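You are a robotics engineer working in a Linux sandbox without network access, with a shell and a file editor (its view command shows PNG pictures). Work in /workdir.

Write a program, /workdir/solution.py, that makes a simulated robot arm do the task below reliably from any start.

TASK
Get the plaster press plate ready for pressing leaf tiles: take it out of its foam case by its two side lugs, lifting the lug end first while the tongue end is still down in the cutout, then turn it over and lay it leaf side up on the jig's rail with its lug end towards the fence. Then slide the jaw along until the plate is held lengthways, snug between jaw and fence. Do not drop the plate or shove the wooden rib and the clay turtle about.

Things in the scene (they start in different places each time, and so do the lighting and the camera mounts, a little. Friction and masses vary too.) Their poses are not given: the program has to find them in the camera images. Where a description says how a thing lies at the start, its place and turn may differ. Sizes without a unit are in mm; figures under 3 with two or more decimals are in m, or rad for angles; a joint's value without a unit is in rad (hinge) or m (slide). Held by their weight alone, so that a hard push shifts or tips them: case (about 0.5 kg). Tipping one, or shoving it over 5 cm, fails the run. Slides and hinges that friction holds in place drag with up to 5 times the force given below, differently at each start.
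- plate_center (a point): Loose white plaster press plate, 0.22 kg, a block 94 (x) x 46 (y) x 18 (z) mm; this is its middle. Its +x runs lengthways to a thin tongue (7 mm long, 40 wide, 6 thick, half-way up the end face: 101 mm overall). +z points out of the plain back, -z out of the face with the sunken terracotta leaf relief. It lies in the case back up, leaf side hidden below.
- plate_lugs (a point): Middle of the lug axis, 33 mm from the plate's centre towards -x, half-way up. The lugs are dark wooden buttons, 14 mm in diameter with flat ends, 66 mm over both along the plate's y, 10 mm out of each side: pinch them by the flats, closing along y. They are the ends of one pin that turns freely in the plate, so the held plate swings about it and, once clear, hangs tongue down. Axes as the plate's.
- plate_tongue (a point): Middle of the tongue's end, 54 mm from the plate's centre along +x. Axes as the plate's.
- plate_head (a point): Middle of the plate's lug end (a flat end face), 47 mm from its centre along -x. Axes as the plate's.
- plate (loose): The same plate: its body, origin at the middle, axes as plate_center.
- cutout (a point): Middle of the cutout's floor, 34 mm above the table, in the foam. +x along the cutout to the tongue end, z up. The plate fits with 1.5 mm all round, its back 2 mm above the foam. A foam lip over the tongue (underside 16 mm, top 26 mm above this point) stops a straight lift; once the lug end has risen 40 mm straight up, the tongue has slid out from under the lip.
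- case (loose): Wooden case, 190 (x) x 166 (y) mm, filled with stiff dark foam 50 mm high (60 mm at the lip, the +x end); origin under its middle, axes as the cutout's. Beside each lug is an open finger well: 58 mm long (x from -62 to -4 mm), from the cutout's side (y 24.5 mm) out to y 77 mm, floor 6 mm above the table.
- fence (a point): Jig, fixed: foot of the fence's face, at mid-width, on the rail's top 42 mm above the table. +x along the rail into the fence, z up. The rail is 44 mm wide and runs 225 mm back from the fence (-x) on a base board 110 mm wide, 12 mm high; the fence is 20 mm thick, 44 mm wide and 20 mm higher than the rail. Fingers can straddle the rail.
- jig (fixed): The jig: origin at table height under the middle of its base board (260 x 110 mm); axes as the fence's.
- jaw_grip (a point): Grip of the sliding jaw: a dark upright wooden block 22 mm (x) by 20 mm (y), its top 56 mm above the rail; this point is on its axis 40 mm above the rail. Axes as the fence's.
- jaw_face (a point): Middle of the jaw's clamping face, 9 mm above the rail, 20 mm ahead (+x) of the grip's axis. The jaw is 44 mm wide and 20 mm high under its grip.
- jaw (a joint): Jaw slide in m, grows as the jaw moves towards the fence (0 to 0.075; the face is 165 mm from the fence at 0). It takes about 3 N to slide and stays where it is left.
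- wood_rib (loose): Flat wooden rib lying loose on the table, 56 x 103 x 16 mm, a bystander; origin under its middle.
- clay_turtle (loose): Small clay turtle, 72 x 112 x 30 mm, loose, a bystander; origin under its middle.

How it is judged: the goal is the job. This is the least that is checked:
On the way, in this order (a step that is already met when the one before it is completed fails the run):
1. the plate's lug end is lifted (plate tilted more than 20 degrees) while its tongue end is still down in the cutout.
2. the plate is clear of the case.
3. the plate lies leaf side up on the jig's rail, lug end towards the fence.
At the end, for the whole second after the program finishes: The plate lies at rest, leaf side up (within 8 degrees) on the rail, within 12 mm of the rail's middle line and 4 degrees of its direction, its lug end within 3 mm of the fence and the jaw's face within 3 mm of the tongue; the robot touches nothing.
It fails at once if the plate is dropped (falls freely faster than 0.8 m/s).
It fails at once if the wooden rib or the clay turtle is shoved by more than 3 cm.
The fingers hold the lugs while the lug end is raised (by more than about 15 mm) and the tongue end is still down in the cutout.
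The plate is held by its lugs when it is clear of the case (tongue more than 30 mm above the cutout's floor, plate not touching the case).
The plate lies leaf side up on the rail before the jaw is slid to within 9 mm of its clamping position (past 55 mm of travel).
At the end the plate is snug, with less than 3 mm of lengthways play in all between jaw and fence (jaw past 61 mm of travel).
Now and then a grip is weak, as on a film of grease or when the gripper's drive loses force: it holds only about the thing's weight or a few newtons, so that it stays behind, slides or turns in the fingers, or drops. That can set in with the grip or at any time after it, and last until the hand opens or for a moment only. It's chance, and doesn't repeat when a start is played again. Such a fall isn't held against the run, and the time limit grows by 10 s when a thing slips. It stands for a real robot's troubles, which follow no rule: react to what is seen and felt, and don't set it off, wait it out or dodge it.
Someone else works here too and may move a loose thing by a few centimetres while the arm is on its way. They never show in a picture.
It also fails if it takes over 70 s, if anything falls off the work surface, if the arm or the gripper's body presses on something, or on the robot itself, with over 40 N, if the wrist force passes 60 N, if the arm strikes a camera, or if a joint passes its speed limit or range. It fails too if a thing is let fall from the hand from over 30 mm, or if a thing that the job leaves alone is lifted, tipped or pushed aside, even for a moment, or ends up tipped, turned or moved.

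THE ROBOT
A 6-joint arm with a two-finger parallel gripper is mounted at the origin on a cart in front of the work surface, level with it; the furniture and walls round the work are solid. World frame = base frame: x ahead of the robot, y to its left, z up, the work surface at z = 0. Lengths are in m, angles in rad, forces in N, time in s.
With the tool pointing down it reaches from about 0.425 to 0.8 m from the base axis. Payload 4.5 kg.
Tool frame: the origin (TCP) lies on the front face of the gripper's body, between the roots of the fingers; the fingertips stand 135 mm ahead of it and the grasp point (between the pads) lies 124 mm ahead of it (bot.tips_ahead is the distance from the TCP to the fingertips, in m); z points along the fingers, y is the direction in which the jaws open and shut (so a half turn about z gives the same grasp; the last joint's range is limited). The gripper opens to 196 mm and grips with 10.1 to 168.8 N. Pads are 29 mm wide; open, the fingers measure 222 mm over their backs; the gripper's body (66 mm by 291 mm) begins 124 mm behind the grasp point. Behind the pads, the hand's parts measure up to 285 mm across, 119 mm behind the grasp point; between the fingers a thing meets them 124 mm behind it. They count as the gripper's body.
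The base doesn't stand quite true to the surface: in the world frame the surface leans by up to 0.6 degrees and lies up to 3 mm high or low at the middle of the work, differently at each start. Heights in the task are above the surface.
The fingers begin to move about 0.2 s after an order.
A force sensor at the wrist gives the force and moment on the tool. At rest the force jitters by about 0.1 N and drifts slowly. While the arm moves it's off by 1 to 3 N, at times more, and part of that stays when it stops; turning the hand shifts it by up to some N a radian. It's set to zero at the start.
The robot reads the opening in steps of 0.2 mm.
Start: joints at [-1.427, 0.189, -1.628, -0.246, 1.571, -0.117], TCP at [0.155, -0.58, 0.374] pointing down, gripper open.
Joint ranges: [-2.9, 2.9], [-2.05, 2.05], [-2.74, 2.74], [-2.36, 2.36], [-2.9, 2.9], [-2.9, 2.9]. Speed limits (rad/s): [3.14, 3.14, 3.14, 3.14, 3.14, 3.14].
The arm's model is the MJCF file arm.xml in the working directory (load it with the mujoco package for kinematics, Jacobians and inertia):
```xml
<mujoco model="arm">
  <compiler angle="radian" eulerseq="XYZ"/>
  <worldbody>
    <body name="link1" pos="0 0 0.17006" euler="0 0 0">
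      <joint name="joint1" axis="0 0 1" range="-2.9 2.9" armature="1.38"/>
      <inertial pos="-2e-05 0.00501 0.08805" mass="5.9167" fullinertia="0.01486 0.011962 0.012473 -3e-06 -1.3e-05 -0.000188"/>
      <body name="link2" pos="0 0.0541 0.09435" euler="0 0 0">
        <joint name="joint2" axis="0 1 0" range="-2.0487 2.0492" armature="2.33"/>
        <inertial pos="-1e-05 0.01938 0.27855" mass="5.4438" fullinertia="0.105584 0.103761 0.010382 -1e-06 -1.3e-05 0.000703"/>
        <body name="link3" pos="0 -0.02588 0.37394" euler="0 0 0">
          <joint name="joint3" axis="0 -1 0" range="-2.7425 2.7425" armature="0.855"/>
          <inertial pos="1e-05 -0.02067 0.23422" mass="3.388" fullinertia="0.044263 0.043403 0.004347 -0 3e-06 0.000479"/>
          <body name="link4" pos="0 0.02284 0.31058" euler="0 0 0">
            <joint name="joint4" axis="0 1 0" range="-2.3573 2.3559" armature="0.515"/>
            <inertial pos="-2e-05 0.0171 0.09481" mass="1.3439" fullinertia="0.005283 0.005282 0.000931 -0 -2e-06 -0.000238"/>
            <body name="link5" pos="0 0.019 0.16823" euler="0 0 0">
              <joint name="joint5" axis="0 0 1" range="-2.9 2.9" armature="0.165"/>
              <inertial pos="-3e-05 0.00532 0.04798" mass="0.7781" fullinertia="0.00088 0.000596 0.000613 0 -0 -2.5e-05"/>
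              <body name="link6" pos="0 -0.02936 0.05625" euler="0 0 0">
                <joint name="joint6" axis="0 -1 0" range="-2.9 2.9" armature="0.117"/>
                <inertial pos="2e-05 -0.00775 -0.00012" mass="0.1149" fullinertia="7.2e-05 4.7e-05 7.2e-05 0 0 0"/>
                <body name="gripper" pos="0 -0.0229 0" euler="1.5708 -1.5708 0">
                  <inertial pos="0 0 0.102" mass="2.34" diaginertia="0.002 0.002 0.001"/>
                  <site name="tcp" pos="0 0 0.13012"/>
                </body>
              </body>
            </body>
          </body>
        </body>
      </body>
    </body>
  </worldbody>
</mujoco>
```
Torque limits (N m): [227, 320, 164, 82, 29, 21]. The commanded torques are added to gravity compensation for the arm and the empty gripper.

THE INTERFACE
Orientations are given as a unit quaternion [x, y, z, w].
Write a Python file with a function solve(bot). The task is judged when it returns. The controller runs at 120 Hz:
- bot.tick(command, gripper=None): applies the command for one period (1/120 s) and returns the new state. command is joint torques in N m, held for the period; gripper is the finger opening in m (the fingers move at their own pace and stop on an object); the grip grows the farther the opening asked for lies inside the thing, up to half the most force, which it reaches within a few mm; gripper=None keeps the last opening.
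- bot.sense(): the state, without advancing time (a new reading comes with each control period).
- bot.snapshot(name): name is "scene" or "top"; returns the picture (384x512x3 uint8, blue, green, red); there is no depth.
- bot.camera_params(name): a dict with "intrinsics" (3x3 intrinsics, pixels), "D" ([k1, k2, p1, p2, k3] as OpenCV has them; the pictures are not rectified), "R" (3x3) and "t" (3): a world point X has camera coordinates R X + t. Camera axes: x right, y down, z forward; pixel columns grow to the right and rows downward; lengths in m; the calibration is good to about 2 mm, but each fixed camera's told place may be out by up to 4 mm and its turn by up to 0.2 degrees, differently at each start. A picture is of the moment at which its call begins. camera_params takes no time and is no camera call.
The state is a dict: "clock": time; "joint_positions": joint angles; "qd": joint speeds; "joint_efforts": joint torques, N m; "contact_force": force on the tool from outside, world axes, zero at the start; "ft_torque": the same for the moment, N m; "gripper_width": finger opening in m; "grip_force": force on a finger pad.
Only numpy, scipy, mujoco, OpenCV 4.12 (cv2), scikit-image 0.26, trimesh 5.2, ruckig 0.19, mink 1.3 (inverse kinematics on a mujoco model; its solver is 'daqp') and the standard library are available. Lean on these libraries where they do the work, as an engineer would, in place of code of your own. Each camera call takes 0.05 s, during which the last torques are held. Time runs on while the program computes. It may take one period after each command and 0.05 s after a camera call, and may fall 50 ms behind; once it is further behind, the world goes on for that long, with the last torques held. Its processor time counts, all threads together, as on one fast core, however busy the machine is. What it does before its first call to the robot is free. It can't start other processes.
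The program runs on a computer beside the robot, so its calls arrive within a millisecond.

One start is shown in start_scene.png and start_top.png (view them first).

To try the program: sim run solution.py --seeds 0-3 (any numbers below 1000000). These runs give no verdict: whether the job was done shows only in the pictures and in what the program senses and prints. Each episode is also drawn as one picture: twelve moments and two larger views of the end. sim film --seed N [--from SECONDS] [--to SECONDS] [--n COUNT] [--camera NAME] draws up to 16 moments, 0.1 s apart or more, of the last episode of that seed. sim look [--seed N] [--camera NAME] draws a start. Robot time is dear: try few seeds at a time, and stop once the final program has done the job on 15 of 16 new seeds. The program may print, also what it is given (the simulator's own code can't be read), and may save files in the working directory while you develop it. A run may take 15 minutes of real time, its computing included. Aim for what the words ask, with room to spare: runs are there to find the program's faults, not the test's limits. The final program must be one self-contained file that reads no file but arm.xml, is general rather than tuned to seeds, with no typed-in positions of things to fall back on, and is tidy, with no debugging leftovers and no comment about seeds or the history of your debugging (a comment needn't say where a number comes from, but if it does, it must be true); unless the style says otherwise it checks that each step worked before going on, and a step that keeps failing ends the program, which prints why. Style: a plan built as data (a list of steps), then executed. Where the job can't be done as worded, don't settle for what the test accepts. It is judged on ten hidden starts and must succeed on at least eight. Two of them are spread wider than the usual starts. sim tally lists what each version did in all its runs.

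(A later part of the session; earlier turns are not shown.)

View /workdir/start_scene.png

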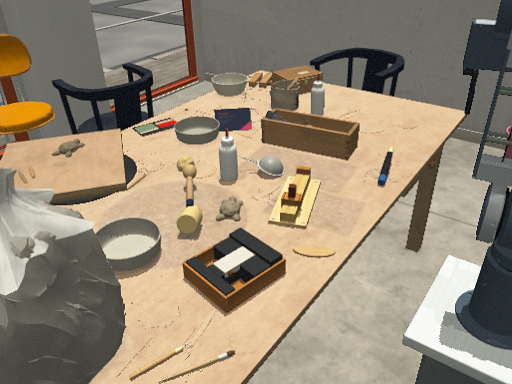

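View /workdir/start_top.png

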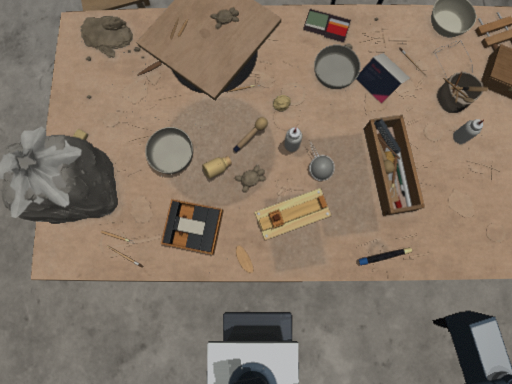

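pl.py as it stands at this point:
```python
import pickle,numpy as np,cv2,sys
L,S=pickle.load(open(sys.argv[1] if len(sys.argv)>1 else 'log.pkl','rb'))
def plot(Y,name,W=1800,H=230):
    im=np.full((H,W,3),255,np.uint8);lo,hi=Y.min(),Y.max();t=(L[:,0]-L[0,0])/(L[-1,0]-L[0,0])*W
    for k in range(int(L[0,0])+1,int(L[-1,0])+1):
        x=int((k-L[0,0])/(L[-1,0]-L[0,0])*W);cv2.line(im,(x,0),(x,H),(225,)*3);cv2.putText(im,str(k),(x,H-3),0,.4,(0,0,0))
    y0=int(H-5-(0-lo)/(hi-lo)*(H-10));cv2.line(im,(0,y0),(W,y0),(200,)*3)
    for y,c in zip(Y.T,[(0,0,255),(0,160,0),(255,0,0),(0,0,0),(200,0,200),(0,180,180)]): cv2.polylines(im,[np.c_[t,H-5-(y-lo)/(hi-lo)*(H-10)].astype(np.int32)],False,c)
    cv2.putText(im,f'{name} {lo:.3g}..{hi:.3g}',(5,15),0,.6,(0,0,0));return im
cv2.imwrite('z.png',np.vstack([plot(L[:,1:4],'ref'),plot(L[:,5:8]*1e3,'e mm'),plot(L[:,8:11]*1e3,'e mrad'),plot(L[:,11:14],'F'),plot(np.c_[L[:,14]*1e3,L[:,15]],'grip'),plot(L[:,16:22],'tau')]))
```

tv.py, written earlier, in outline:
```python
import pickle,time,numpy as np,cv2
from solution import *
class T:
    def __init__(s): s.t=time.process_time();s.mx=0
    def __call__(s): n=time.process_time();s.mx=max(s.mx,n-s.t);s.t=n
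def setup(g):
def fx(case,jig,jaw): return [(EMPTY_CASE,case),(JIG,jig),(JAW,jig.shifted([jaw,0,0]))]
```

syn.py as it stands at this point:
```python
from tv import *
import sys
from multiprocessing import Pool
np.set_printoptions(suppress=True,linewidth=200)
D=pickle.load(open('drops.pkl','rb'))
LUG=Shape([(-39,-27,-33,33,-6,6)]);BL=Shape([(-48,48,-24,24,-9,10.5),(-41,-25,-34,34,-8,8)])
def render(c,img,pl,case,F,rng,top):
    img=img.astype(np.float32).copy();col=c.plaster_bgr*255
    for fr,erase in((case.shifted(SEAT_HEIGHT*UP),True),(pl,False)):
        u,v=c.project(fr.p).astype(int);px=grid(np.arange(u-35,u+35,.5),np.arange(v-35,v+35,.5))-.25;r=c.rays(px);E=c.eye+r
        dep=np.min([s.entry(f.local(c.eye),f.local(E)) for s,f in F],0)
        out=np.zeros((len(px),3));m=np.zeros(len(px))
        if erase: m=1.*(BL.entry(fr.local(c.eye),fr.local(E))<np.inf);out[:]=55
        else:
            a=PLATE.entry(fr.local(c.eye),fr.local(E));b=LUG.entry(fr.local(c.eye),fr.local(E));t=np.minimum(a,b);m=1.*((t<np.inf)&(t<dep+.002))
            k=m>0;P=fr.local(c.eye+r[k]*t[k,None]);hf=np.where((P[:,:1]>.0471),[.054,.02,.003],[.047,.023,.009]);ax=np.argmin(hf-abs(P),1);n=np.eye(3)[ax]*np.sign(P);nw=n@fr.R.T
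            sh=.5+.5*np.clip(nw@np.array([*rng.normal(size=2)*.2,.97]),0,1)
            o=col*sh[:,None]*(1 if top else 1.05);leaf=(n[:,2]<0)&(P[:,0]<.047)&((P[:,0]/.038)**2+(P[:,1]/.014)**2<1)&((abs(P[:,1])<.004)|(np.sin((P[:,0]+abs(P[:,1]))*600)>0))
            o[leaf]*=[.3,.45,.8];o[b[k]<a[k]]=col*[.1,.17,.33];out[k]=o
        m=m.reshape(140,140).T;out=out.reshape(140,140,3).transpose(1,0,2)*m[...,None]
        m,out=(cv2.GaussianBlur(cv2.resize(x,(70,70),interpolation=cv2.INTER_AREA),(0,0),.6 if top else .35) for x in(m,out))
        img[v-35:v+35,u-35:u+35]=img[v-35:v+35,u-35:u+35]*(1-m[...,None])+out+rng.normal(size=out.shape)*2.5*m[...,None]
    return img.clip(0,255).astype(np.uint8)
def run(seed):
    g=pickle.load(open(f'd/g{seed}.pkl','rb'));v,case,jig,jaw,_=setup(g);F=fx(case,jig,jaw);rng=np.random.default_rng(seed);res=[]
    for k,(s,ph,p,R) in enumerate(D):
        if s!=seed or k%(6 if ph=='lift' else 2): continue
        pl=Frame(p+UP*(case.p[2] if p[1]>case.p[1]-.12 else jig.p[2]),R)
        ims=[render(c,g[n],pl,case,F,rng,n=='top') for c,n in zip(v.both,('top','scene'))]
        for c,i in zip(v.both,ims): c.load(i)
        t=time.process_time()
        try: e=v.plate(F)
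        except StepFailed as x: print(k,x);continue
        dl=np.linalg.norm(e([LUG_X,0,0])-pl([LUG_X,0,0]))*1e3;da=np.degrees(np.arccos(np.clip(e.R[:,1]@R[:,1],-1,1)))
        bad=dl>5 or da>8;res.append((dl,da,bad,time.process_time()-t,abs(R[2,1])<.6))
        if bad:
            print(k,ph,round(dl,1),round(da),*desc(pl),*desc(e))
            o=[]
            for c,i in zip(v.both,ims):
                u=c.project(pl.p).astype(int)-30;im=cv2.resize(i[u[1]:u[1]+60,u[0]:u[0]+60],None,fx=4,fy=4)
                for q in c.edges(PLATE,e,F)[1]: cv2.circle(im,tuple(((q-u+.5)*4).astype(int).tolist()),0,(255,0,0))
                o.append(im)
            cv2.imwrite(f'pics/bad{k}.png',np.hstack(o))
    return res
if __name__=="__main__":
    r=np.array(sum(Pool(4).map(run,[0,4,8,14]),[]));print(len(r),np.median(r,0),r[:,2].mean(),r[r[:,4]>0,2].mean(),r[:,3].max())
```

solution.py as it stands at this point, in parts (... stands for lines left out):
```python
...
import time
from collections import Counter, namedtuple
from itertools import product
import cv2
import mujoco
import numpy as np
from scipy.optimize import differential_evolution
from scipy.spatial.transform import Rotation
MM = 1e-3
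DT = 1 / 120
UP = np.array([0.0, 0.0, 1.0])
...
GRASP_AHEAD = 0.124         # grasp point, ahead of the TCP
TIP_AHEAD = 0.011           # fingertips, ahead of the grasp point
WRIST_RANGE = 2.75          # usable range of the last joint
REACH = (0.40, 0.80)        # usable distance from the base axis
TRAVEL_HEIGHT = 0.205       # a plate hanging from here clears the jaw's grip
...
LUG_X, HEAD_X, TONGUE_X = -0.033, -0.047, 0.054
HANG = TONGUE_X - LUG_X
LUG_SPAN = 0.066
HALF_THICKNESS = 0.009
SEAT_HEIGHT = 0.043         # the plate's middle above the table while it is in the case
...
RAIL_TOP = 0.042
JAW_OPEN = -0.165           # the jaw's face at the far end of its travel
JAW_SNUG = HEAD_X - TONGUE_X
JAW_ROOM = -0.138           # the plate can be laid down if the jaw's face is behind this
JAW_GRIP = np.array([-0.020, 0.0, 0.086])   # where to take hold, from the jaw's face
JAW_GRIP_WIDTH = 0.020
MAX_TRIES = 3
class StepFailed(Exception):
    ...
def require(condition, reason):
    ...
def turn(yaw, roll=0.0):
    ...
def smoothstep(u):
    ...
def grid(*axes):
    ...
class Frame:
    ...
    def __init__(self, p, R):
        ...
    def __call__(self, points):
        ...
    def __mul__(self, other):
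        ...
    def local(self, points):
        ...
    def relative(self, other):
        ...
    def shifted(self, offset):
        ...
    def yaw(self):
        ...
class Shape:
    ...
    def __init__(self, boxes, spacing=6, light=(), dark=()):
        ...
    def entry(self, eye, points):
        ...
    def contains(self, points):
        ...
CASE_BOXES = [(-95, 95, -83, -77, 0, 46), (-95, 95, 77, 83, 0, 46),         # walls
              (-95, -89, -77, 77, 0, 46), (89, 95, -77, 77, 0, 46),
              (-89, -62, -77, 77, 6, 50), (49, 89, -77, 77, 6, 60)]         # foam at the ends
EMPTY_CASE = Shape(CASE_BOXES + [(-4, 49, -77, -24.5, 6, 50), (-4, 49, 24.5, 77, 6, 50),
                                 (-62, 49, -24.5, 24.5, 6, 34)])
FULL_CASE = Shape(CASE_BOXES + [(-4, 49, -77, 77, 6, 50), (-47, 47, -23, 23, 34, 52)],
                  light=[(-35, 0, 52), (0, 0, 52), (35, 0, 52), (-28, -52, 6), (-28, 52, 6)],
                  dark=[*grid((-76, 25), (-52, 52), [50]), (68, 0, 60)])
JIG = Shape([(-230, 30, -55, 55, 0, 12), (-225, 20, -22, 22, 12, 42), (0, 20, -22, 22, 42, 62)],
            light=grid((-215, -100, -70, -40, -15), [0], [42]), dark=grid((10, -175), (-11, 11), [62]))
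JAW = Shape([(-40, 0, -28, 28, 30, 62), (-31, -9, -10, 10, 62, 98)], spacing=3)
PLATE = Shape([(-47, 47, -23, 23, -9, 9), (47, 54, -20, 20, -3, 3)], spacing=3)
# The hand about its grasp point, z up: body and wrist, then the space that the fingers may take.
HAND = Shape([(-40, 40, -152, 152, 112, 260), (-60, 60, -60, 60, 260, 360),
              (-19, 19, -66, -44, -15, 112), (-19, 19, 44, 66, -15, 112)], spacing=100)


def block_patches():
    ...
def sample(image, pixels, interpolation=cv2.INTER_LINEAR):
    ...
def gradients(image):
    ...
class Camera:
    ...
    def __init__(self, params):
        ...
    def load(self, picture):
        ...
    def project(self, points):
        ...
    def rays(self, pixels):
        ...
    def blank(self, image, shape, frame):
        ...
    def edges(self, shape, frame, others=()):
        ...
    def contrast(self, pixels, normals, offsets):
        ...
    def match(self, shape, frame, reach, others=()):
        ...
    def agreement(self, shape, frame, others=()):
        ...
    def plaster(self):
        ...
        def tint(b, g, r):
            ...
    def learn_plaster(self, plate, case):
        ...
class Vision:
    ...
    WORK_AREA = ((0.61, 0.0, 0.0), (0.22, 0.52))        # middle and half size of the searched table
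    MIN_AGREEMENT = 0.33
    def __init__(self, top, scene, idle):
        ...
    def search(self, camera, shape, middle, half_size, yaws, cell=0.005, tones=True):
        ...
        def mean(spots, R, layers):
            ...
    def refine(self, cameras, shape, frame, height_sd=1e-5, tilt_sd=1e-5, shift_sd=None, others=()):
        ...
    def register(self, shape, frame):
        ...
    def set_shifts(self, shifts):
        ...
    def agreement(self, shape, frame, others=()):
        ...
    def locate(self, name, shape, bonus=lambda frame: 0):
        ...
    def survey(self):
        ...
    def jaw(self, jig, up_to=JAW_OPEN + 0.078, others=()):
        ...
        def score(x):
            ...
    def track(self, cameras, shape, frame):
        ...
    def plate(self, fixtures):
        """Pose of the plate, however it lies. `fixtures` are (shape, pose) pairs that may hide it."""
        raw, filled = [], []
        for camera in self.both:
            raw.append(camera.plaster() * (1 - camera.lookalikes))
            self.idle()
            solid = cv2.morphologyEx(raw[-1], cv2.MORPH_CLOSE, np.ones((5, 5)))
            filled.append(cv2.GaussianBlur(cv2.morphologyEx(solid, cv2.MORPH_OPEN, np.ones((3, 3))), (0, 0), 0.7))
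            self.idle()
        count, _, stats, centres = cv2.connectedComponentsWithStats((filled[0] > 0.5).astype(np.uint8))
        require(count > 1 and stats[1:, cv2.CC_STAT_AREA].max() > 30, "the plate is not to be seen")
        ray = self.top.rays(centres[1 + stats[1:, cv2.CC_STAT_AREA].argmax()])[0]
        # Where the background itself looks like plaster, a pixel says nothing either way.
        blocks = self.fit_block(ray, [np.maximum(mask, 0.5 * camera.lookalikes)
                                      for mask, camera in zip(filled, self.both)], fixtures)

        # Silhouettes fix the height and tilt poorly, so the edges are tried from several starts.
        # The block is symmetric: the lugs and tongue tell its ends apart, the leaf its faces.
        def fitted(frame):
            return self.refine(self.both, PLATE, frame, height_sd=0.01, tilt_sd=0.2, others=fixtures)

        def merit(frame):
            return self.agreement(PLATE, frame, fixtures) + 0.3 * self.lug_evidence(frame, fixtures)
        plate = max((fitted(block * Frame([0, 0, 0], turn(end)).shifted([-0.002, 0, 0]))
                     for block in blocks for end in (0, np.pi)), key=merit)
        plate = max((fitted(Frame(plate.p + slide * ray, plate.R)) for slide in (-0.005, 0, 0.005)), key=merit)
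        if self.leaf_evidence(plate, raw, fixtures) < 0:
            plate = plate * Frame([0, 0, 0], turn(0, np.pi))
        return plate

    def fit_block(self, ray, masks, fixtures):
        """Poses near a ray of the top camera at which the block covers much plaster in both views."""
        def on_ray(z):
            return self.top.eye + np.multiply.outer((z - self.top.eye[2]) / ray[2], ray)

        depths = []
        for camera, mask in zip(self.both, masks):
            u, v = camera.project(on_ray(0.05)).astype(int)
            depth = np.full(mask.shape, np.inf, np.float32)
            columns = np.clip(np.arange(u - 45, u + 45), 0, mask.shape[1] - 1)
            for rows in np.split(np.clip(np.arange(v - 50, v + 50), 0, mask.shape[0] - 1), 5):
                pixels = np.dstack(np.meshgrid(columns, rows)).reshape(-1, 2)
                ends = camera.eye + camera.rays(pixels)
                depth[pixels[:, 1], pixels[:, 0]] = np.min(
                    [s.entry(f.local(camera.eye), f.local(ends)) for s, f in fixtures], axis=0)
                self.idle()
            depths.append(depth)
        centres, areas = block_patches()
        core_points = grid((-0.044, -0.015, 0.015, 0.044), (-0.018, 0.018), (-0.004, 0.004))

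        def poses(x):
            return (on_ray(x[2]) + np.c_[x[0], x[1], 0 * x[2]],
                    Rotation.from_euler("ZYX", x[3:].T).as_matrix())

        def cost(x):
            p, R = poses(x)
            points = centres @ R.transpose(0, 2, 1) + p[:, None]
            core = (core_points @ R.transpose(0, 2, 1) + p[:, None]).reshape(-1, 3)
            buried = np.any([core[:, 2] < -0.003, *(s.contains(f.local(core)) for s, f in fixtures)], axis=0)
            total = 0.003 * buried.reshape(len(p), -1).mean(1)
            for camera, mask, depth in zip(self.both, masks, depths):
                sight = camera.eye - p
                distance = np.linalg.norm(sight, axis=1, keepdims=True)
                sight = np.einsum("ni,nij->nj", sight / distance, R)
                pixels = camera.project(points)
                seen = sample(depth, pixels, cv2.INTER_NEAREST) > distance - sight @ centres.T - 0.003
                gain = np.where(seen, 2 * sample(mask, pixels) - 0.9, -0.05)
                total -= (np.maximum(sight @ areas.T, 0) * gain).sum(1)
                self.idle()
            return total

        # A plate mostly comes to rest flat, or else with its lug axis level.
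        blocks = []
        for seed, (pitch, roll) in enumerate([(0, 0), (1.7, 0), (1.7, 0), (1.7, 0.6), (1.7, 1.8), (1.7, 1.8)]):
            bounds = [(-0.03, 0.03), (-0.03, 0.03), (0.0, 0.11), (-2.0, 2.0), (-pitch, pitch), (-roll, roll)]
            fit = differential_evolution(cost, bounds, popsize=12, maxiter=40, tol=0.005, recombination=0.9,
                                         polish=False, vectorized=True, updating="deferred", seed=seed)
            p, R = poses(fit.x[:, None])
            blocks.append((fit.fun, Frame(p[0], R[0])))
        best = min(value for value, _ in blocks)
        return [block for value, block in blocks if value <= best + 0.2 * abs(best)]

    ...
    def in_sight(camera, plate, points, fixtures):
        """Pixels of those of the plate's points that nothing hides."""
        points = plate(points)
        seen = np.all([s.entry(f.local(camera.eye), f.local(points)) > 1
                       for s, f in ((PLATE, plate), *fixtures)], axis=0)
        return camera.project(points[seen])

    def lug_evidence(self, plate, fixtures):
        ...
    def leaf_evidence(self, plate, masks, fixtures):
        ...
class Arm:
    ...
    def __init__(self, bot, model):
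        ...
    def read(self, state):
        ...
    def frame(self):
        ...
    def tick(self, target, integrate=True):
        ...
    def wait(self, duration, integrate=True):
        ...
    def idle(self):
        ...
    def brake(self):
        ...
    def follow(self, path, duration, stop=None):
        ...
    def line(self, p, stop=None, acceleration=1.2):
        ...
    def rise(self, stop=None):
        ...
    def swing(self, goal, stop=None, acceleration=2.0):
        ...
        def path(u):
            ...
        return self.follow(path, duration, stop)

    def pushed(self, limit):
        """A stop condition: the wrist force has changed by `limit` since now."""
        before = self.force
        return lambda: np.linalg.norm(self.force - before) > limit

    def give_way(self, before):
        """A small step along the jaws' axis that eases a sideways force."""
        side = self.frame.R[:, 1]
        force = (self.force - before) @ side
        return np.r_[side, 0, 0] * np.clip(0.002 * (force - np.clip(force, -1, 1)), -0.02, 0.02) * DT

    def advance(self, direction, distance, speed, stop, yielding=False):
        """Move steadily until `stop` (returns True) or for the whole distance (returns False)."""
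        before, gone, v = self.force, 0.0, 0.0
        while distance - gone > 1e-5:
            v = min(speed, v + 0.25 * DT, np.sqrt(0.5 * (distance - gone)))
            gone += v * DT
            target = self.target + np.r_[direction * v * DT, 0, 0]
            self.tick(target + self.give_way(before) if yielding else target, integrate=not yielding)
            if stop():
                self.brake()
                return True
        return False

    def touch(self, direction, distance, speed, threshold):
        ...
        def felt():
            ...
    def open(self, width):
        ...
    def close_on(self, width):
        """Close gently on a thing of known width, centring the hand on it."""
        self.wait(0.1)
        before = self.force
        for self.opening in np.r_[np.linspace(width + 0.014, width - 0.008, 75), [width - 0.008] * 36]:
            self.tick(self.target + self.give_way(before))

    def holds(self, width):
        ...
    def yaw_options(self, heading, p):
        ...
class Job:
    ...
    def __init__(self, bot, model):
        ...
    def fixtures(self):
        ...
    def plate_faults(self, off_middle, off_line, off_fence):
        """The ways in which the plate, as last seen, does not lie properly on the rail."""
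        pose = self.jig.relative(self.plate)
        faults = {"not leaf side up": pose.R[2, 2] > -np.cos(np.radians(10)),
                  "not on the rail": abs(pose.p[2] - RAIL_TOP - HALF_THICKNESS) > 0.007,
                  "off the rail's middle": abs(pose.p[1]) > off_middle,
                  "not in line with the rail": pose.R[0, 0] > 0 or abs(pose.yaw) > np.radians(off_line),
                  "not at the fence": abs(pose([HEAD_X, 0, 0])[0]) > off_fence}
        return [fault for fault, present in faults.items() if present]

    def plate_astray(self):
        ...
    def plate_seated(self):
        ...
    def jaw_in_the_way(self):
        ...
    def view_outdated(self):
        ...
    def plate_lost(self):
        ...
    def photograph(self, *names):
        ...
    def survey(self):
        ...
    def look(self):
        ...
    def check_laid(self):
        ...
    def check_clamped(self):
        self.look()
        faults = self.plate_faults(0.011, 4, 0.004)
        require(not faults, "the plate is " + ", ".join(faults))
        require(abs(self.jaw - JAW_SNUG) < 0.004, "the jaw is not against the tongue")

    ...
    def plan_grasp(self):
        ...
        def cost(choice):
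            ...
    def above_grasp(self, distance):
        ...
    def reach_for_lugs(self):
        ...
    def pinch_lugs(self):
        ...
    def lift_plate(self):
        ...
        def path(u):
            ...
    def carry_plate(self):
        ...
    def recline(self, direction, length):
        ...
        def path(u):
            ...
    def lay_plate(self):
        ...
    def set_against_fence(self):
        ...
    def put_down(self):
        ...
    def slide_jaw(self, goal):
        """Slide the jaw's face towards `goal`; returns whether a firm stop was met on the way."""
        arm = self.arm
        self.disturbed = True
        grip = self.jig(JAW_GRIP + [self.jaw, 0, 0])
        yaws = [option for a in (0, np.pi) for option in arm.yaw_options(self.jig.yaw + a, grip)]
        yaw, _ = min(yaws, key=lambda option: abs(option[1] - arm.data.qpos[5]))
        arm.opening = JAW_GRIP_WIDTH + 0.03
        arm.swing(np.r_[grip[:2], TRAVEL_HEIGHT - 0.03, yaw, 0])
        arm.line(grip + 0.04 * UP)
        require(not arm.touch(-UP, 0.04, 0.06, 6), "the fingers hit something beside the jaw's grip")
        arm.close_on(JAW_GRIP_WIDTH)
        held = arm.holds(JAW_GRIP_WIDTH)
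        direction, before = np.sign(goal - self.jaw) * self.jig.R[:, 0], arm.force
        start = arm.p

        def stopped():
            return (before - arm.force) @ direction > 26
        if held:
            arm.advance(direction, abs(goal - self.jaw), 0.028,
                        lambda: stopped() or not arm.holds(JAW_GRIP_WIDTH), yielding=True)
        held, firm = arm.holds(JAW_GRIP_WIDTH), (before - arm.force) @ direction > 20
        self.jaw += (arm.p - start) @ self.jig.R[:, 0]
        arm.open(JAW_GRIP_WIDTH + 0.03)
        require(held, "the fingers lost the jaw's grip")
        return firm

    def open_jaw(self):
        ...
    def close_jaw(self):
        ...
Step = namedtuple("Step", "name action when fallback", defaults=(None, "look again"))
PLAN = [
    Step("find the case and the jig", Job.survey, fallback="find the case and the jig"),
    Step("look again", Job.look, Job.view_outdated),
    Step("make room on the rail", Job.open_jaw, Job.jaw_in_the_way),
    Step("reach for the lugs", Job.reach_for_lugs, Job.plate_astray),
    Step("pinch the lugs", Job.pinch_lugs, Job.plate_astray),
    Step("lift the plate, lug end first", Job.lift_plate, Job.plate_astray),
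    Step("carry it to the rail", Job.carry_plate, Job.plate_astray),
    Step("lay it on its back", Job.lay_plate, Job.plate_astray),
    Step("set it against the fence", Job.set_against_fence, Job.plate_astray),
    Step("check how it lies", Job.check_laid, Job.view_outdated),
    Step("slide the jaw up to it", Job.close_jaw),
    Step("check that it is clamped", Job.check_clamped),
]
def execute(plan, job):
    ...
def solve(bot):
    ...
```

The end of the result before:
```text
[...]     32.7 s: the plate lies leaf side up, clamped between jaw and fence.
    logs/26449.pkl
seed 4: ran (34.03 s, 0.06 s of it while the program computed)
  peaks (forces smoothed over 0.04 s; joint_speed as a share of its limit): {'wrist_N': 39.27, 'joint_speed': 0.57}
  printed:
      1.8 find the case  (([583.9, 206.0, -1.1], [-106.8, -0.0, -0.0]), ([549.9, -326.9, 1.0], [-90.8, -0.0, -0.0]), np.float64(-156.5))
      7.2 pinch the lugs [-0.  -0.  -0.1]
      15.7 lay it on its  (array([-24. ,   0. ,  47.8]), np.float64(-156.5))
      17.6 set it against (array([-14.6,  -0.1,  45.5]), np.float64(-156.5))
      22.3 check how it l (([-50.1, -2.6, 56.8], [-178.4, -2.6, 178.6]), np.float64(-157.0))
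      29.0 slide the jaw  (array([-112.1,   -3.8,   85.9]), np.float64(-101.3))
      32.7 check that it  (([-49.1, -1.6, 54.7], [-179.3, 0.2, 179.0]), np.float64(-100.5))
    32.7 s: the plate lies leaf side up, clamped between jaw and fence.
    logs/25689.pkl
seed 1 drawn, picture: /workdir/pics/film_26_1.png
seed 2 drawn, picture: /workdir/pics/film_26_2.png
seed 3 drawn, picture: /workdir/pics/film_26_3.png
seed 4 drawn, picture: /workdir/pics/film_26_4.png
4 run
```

```bash
cd /workdir; python pl.py logs/25689.pkl; cat > ov.py <<'E'
from tv import *
import sys
np.set_printoptions(suppress=True,linewidth=200)
rows=[]
for fn in sys.argv[1:]:
    L,S=pickle.load(open(fn,'rb'));g={'top':S[0][1],'top_p':S[0][2],'scene':S[1][1],'scene_p':S[1][2]}
    v,case,jig,jaw,_=setup(g)
    P=[(S[i][1],S[i+1][1]) for i in range(2,len(S)-1) if S[i][2]['t'][2]==S[0][2]['t'][2]]
    for ims in P:
        for c,i in zip(v.both,ims):c.load(i)
        case=v.track(v.both,EMPTY_CASE,case);jaw=v.jaw(jig)[0];F=fx(case,jig,jaw);e=v.plate(F);print(fn,*desc(jig.relative(e)),round(jaw*1e3,1),round(v.agreement(PLATE,e,F),2));o=[]
        for c,i in zip(v.both,ims):
            u=c.project(e.p).astype(int)-30;im=cv2.resize(i[u[1]:u[1]+60,u[0]:u[0]+60],None,fx=8,fy=8,interpolation=cv2.INTER_CUBIC)
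            for sh,f,col in((PLATE,e,(255,0,0)),(*F[1],(0,160,0)),(*F[2],(0,0,255))):
                for q in c.edges(sh,f,F+[(PLATE,e)])[1]: cv2.circle(im,tuple(((q-u+.5)*8).astype(int).tolist()),1,col,-1)
            o.append(im)
        rows.append(np.hstack(o))
if len(rows)%2:rows.append(rows[0]*0)
cv2.imwrite('z2.png',np.vstack([np.hstack(rows[i:i+2]) for i in range(0,min(8,len(rows)),2)]))
E
python ov.py logs/25689.pkl logs/31476.pkl
```

View /workdir/z.png

View /workdir/z2.png

```text
logs/25689.pkl [-50.1  -2.6  56.8] [-178.4   -2.6  178.6] -157.0 0.59
logs/25689.pkl [-49.1  -1.6  54.7] [-179.3    0.2  179. ] -100.5 0.62
logs/31476.pkl [-47.8   2.4  54.8] [179.6  -2.7 177. ] -159.5 0.67
logs/31476.pkl [-47.6   2.4  52.7] [179.8   1.3 178.8] -101.5 0.77
/workdir/pl.py:7: RuntimeWarning: invalid value encountered in scalar divide
  y0=int(H-5-(0-lo)/(hi-lo)*(H-10));cv2.line(im,(0,y0),(W,y0),(200,)*3)
Traceback (most recent call last):
  File "/workdir/pl.py", line 10, in <module>
    cv2.imwrite('z.png',np.vstack([plot(L[:,1:4],'ref'),plot(L[:,5:8]*1e3,'e mm'),plot(L[:,8:11]*1e3,'e mrad'),plot(L[:,11:14],'F'),plot(np.c_[L[:,14]*1e3,L[:,15]],'grip'),plot(L[:,16:22],'tau')]))
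                                                                                  ~~~~^^^^^^^^^^^^^^^^^^^^^^^^
  File "/workdir/pl.py", line 7, in plot
    y0=int(H-5-(0-lo)/(hi-lo)*(H-10));cv2.line(im,(0,y0),(W,y0),(200,)*3)
ValueError: cannot convert float NaN to integer
```

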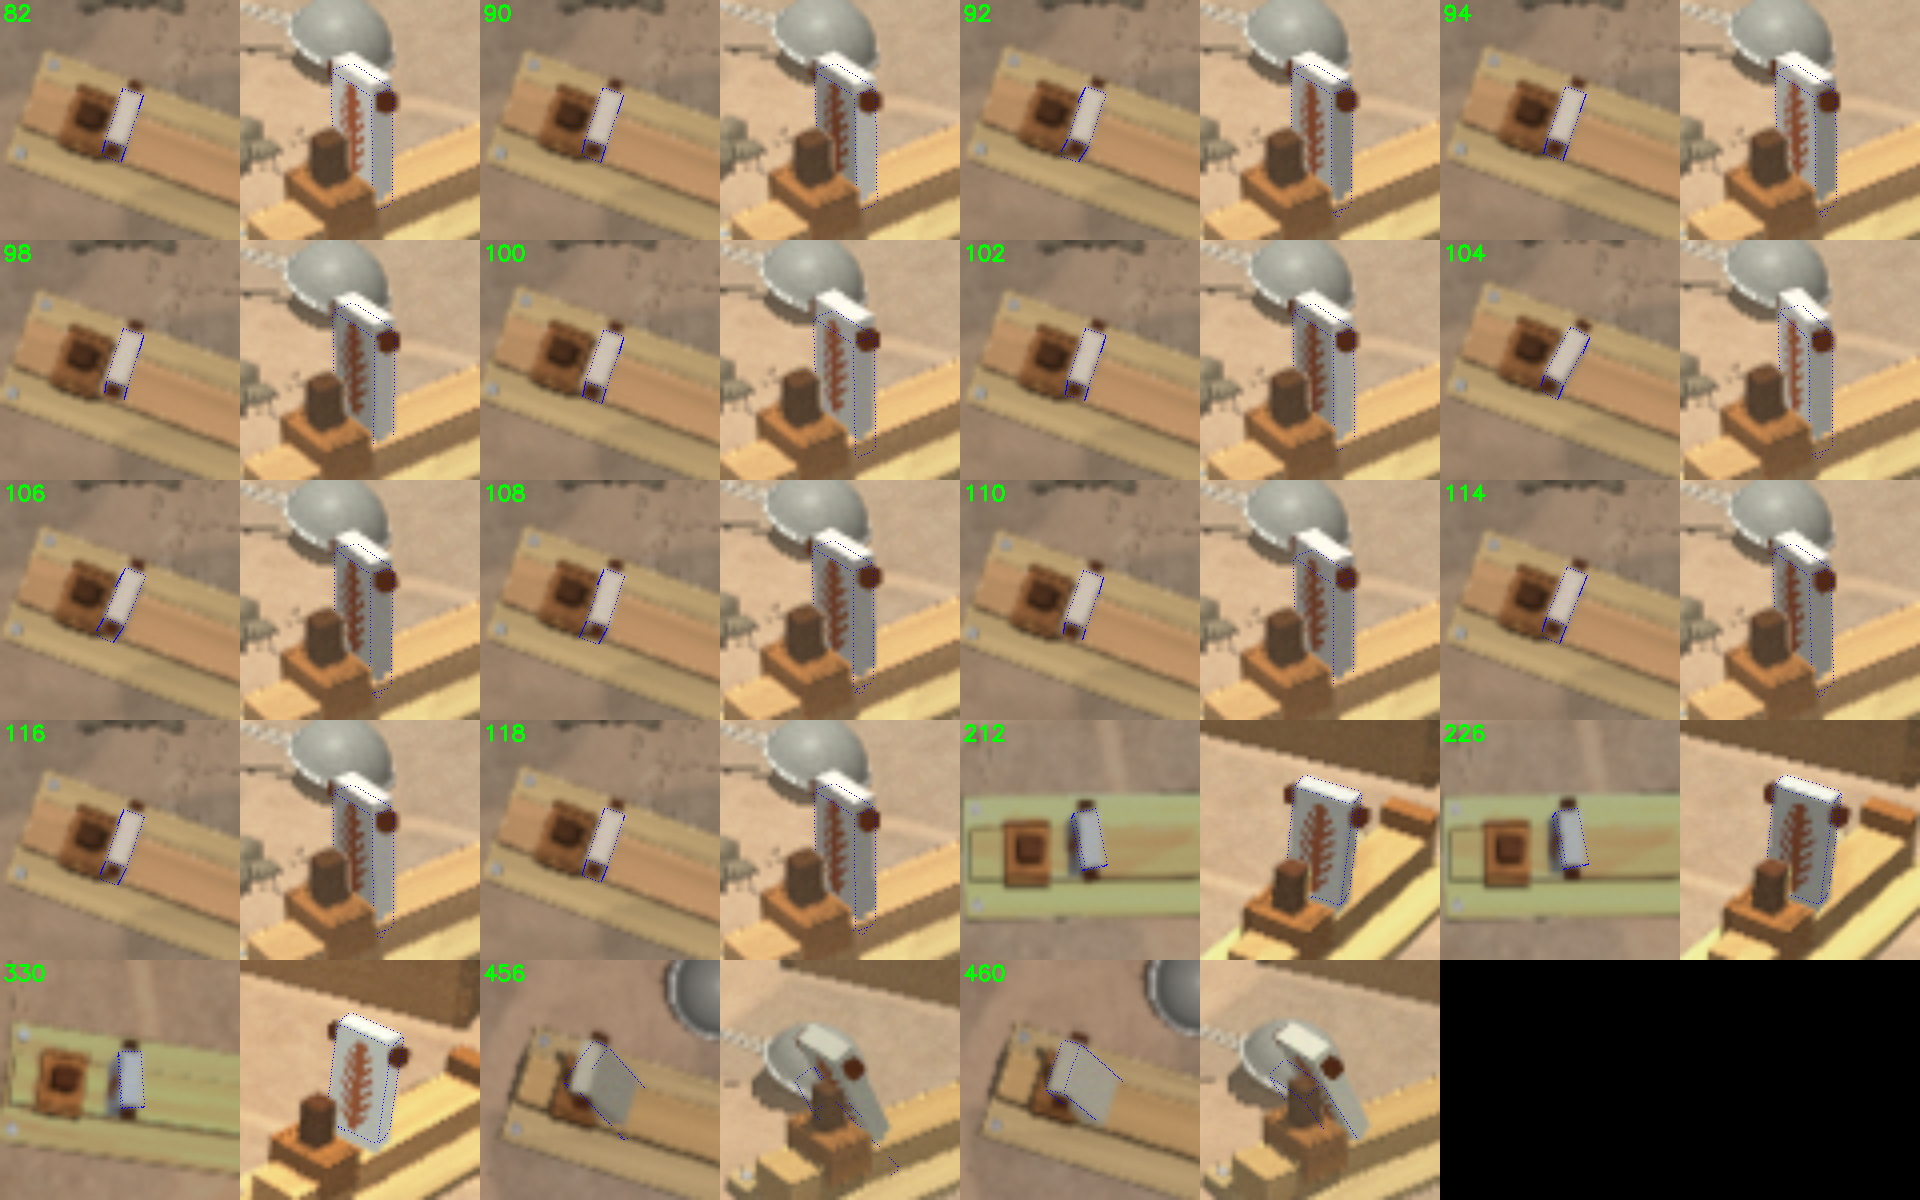

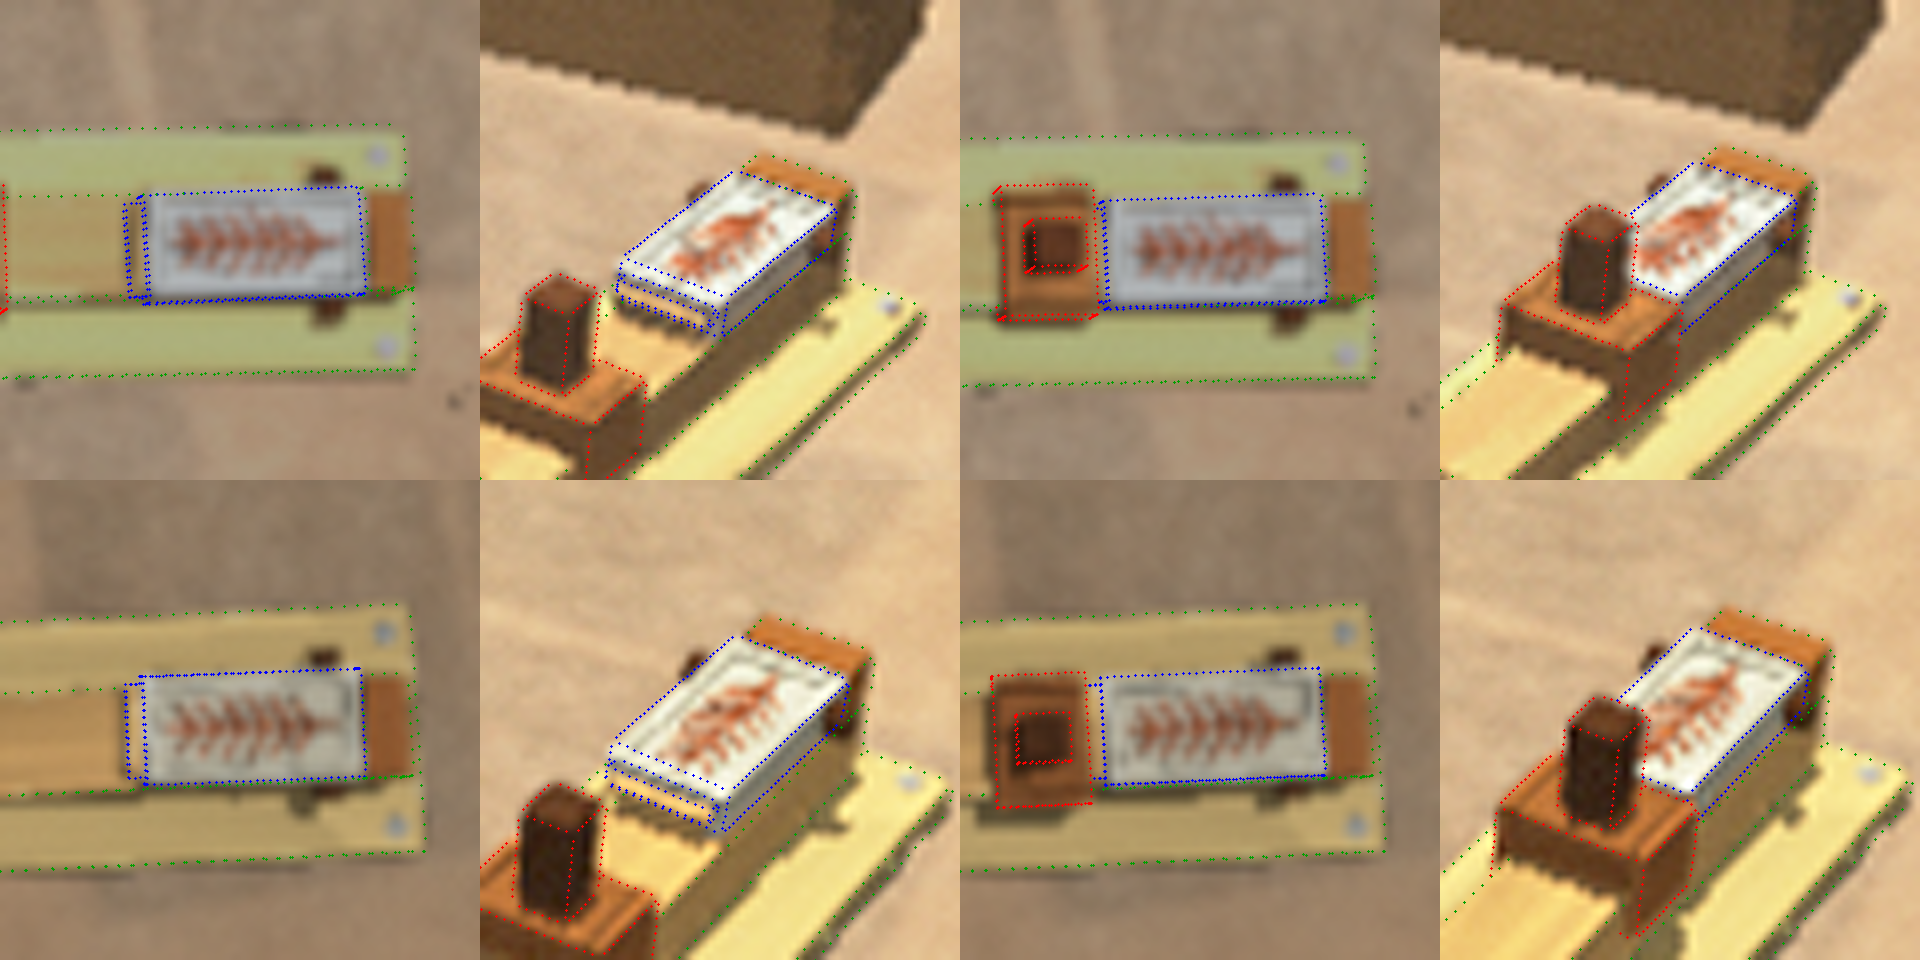

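```bash
cd /workdir; python - <<'E'
s=open('solution.py').read()
s=s.replace('''PLATE = Shape([(-47, 47, -23, 23, -9, 9), (47, 54, -20, 20, -3, 3)], spacing=3)''','''BLOCK = Shape([(-47, 47, -23, 23, -9, 9)], spacing=3)''').replace("PLATE.hi","BLOCK.hi").replace("((PLATE, plate)","((BLOCK, plate)")
a=s.index("        # Silhouettes fix");b=s.index("        if self.leaf_evidence(plate")
s=s[:a]+'''        # Silhouettes fix the height and tilt poorly, so the edges are fitted from several starts.
        plate = max((self.refine(self.both, BLOCK, Frame(block.p + slide * ray, block.R),
                                 height_sd=0.01, tilt_sd=0.2, others=fixtures)
                     for block in blocks for slide in (-0.005, 0, 0.005)),
                    key=lambda frame: self.agreement(BLOCK, frame, fixtures))
        require(self.agreement(BLOCK, plate, fixtures) > self.MIN_AGREEMENT, "the plate can't be made out")

        # The block is symmetric: the lugs tell its ends apart, the leaf its faces.
        plate = max((plate, plate * Frame([0, 0, 0], turn(np.pi))), key=lambda f: self.lug_evidence(f, fixtures))
'''+s[b:]
open('solution.py','w').write(s)
s=open('syn.py').read()
s=s.replace("LUG=","PLATE=Shape([(-47, 47, -23, 23, -9, 9), (47, 54, -20, 20, -3, 3)]);LUG=",1).replace("o[leaf]*=[.3,.45,.8];","o[leaf]*=[.3,.45,.8];o[P[:,0]>.0471]*=[.55,.8,1];")
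open('syn.py','w').write(s)
E
sed -i 's/PLATE/BLOCK/g' ov.py; sed -i "s/plot(L\[:,8:11\]\*1e3,'e mrad'),//" pl.py
python ov.py logs/*.pkl; rm pics/bad*; python -W ignore -u syn.py | sort -n;python pl.py logs/25689.pkl
```

View /workdir/z.png

```text
logs/17125.pkl [-46.9   3.2  49.9] [177.6   2.2 177.4] -155.0 0.65
logs/17125.pkl [-46.6   2.5  51.5] [179.4  -1.5 176.6] -100.5 0.72
logs/25689.pkl [-47.9  -2.3  56.1] [-178.1   -3.   178.7] -157.0 0.65
logs/25689.pkl [-47.5  -2.7  56.9] [-177.5   -4.7  178.2] -100.5 0.64
logs/26449.pkl [-48.3   2.5  52. ] [179.3   2.8 176.9] -157.0 0.69
logs/26449.pkl [-46.9   2.3  54.2] [-178.4   -5.4  172.5] -101.0 0.75
logs/31476.pkl [-47.6   2.2  54.6] [179.4  -2.4 178.2] -159.5 0.75
logs/31476.pkl [-47.5   3.   52.7] [179.6   1.  176.8] -101.5 0.78
190 carry 7.6 26 [ 493.6 -266.9   31.8] [ 61.  -16.1 152.5] [ 492.6 -264.9   38.9] [ 60.4 -15.9 178.2]
200 [0.54446374 0.92723735 0.         0.84772207 1.        ] 0.03 0.031413612565445025 1.0503147439999978
212 lower 1.5 8 [ 552.7 -194.3   96.9] [-89.2  90.    0. ] [ 555.5 -198.9   97. ] [-58.4  83.2  23. ]
226 lower 1.5 9 [ 553.7 -195.5   96.9] [-89.9  90.    0. ] [ 556.6 -200.3   97.1] [-57.   82.9  24.9]
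230 lower 1.7 9 [ 554.3 -198.3   96.9] [-180.   90.  -91.] [ 557.2 -203.1   96.6] [-56.5  83.   24.5]
238 lower 1.4 8 [ 554.1 -193.6   96.9] [-90.9  90.    0. ] [ 555.8 -196.6   96.2] [-53.5  85.8  29.7]
438 carry 9.5 2 [593.1 -28.1  36.5] [144.8 -44.7 180. ] [598.1 -31.   29.5] [147.4 -48.  176.7]
```

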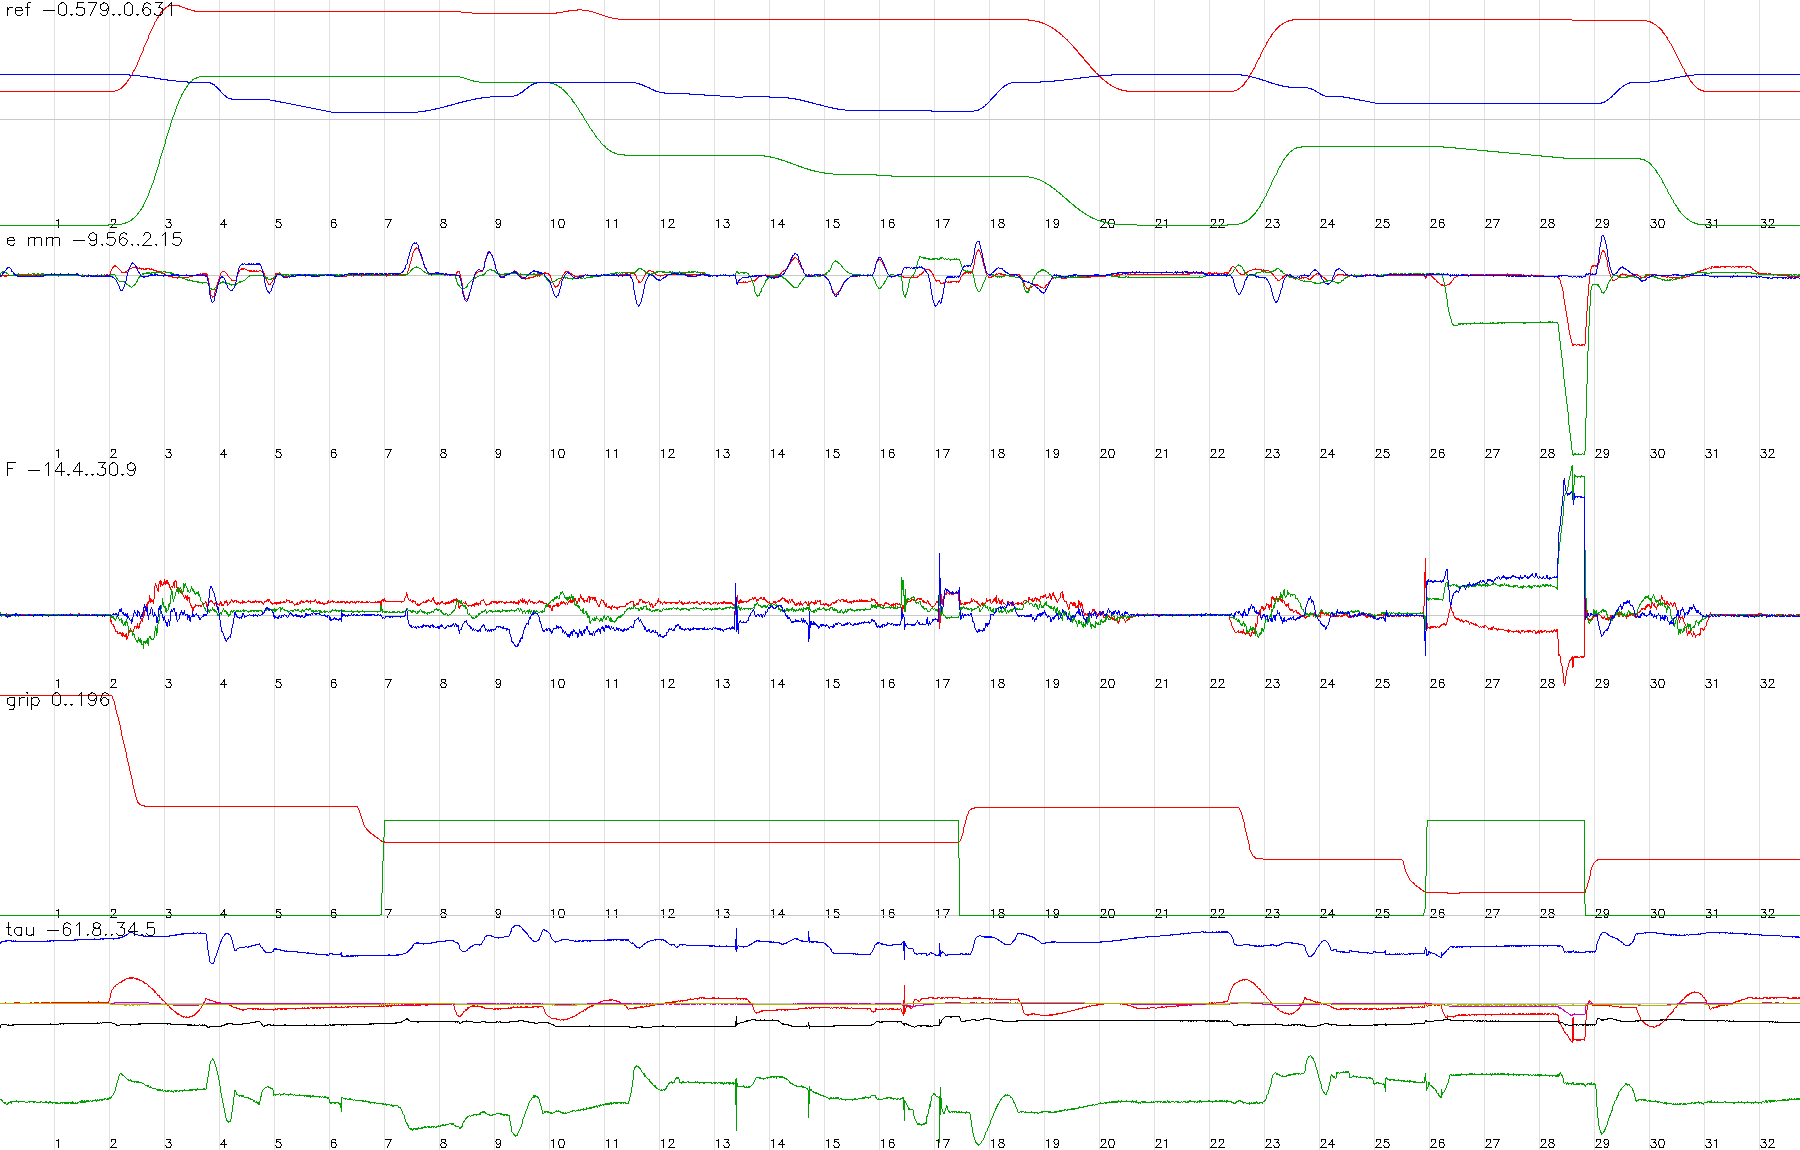

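```bash
cd /workdir; python - <<'E'
s=open('solution.py').read()
s=s.replace('''
        # The block is symmetric:''','''        plate = self.settled(plate, fixtures)

        # The block is symmetric:''')
s=s.replace('''    def fit_block(''','''    def settled(self, plate, fixtures):
        """The pose lying flat on what is under it, if the pictures bear that out; else the pose as given."""
        if abs(plate.R[2, 2]) < np.cos(np.radians(15)):
            return plate
        table = min(fixtures, key=lambda fixture: np.linalg.norm(fixture[1].p - plate.p))[1].p[2]
        feet = plate(grid((-0.04, 0, 0.04), (-0.017, 0.017), [0]))
        feet[:, 2] = table
        above = feet.mean(0) + UP
        support = table + 1 - min(1, *(s.entry(f.local(above), f.local(feet)).min() for s, f in fixtures))
        flat = Frame([*plate.p[:2], support + HALF_THICKNESS], turn(plate.yaw))
        flat = self.refine(self.both, BLOCK, flat, others=fixtures)
        loss = self.agreement(BLOCK, plate, fixtures) - self.agreement(BLOCK, flat, fixtures)
        return flat if loss < 0.2 else plate

    def fit_block(''')
s=s.replace('''    def give_way(self, before):
        """A small step along the jaws' axis that eases a sideways force."""
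        side = self.frame.R[:, 1]
        force = (self.force - before) @ side
        return np.r_[side, 0, 0] * np.clip(0.002 * (force - np.clip(force, -1, 1)), -0.02, 0.02) * DT
''','''    def give_way(self, before, axes):
        """A small step that eases the force along some of the hand's axes."""
        axes = self.frame.R[:, axes]
        force = (self.force - before) @ axes
        return np.r_[axes @ np.clip(0.002 * (force - np.clip(force, -1, 1)), -0.02, 0.02) * DT, 0, 0]
''').replace("self.tick(target + self.give_way(before) if","self.tick(target + self.give_way(before, [1, 2]) if").replace("self.target + self.give_way(before))","self.target + self.give_way(before, [1]))")
a=s.index("        held = arm.holds(JAW_GRIP_WIDTH)");b=s.index("        self.jaw += ")
s=s[:a]+'''        direction, before, start = np.sign(goal - self.jaw) * self.jig.R[:, 0], arm.force, arm.p
        pushes = []

        def stopped():
            # A firm stop is one that takes clearly more than the slide's own drag.
            pushes.append((before - arm.force) @ direction)
            sliding = (arm.p - start) @ direction > 0.015
            return pushes[-1] > (min(np.median(pushes) + 11, 26) if sliding else 26)
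        firm = arm.advance(direction, abs(goal - self.jaw), 0.028,
                           lambda: stopped() or not arm.holds(JAW_GRIP_WIDTH), yielding=True)
        held = arm.holds(JAW_GRIP_WIDTH)
'''+s[b:]
s=s.replace('pose.R[2, 2] > -np.cos(np.radians(10))','pose.R[2, 2] > -np.cos(np.radians(8))').replace("faults = self.plate_faults(0.011, 4, 0.004)","faults = self.plate_faults(0.011, 4, 0.005)")
open('solution.py','w').write(s)
E
sed 's/        return flat if loss/        print("loss",round(loss,2))\n&/' solution.py > /tmp/solution.py; cp ov.py tv.py /tmp/; python /tmp/ov.py logs/*.pkl; rm pics/bad*; python -W ignore -u syn.py | sort -n; python tv.py | cut -c 85- | head -22
```

```text
loss 0.11
logs/17125.pkl [-47.1   2.5  50.8] [ 178.5    0.  -180. ] -155.0 0.54
loss 0.16
logs/17125.pkl [-46.6   2.4  50.8] [ 179.    0. -180.] -100.5 0.56
loss 0.16
logs/25689.pkl [-46.9  -0.5  50.8] [-178.9   -0.   180. ] -157.0 0.49
loss 0.19
logs/25689.pkl [-46.8  -1.4  50.8] [-177.3   -0.   180. ] -100.5 0.45
loss 0.12
logs/26449.pkl [-47.3   2.5  50.8] [-179.7   -0.  -180. ] -157.0 0.56
loss 0.15
logs/26449.pkl [-46.6   2.   50.8] [-178.7   -0.  -180. ] -101.0 0.6
loss 0.13
logs/31476.pkl [-47.3   2.9  50.8] [178.6   0.  180. ] -159.5 0.62
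loss 0.09
logs/31476.pkl [-46.9   2.8  50.8] [-179.9    0.   180. ] -101.5 0.69
190 carry 7.6 26 [ 493.6 -266.9   31.8] [ 61.  -16.1 152.5] [ 492.6 -264.9   38.9] [ 60.4 -15.9 178.2]
200 [0.51134387 0.80733863 0.         0.88995889 1.        ] 0.06 0.06282722513089005 1.051475803999999
212 lower 1.5 8 [ 552.7 -194.3   96.9] [-89.2  90.    0. ] [ 555.5 -198.9   97. ] [-58.4  83.2  23. ]
226 lower 1.5 9 [ 553.7 -195.5   96.9] [-89.9  90.    0. ] [ 556.6 -200.3   97.1] [-57.   82.9  24.9]
230 lower 1.7 9 [ 554.3 -198.3   96.9] [-180.   90.  -91.] [ 557.2 -203.1   96.6] [-56.5  83.   24.5]
238 lower 1.4 8 [ 554.1 -193.6   96.9] [-90.9  90.    0. ] [ 555.8 -196.6   96.2] [-53.5  85.8  29.7]
274 up 5.8 0 [497.8 327.9  58.1] [-78.8   0.   -0. ] [500.3 324.8  53.9] [-78.3  -0.    0. ]
366 lift 14.3 1 [491.2  89.7  48.2] [-76.6  10.2  -0.2] [492.3  90.   39.8] [-77.  -0.   0.]
372 lift 15.6 1 [488.8  96.7  49. ] [-74.1  11.1   0.2] [490.1  97.1  39.8] [-74.9  -0.    0. ]
378 lift 14.7 1 [490.1  92.   48.5] [-74.8  10.5   0.1] [490.9  92.4  39.8] [-75.4  -0.    0. ]
384 lift 14.9 1 [489.9  92.9  48.6] [-76.8  10.6  -0.2] [491.   93.5  39.8] [-77.3  -0.    0. ]
422 carry 8.7 8 [ 574.4 -110.6   12.9] [106.4   3.9 171.8] [ 575.2 -110.9    6.6] [107.5   0.  180. ]
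438 carry 9.5 2 [593.1 -28.1  36.5] [144.8 -44.7 180. ] [598.1 -31.   29.5] [147.4 -48.  176.7]
.02] [-0.6  0.1 42.8] [-0.7 -0.   0. ]
02] [-0.3  0.2 42.8] [-0.5 -0.   0. ]
.02] [-0.4 -0.1 42.8] [-0.7 -0.   0. ]
02] [-0.3 -0.  42.8] [-0.5  0.  -0. ]
02] [-0.4 -0.1 42.8] [-0.1  0.   0. ]
.02] [-0.1 -0.1 42.8] [-0.3 -0.   0. ]
02] [-0.6  0.2 42.8] [-0.6  0.   0. ]
02] [-0.  -0.  42.8] [-0.4 -0.  -0. ]
02] [-0.8  0.1 42.8] [-0.1  0.   0. ]
.02] [ 0.2  0.3 42.8] [-0.3  0.   0. ]
.02] [-0.1 -0.3 42.8] [-0.8 -0.   0. ]
.02] [ 0.  -0.1 42.8] [-0.9  0.  -0. ]
.02] [-0.   0.1 42.8] [-0.3  0.  -0. ]
.02] [-0.4 -0.1 42.8] [-0.6  0.   0. ]
0.02] [ 0.3 -0.2 42.8] [-0.1  0.  -0. ]
.02] [-0.3  0.1 42.8] [-0.5 -0.  -0. ]
.02] [-0.1  0.1 42.8] [-0.3  0.   0. ]
.02] [-0.6  0.1 42.8] [-0.7 -0.   0. ]
.02] [-0.3 -0.2 42.8] [-0.3 -0.  -0. ]
.03] [-0.2 -0.3 42.8] [-0.2 -0.  -0. ]

2.2,  50.8]), array([179.2,   0. , 180. ]))
```

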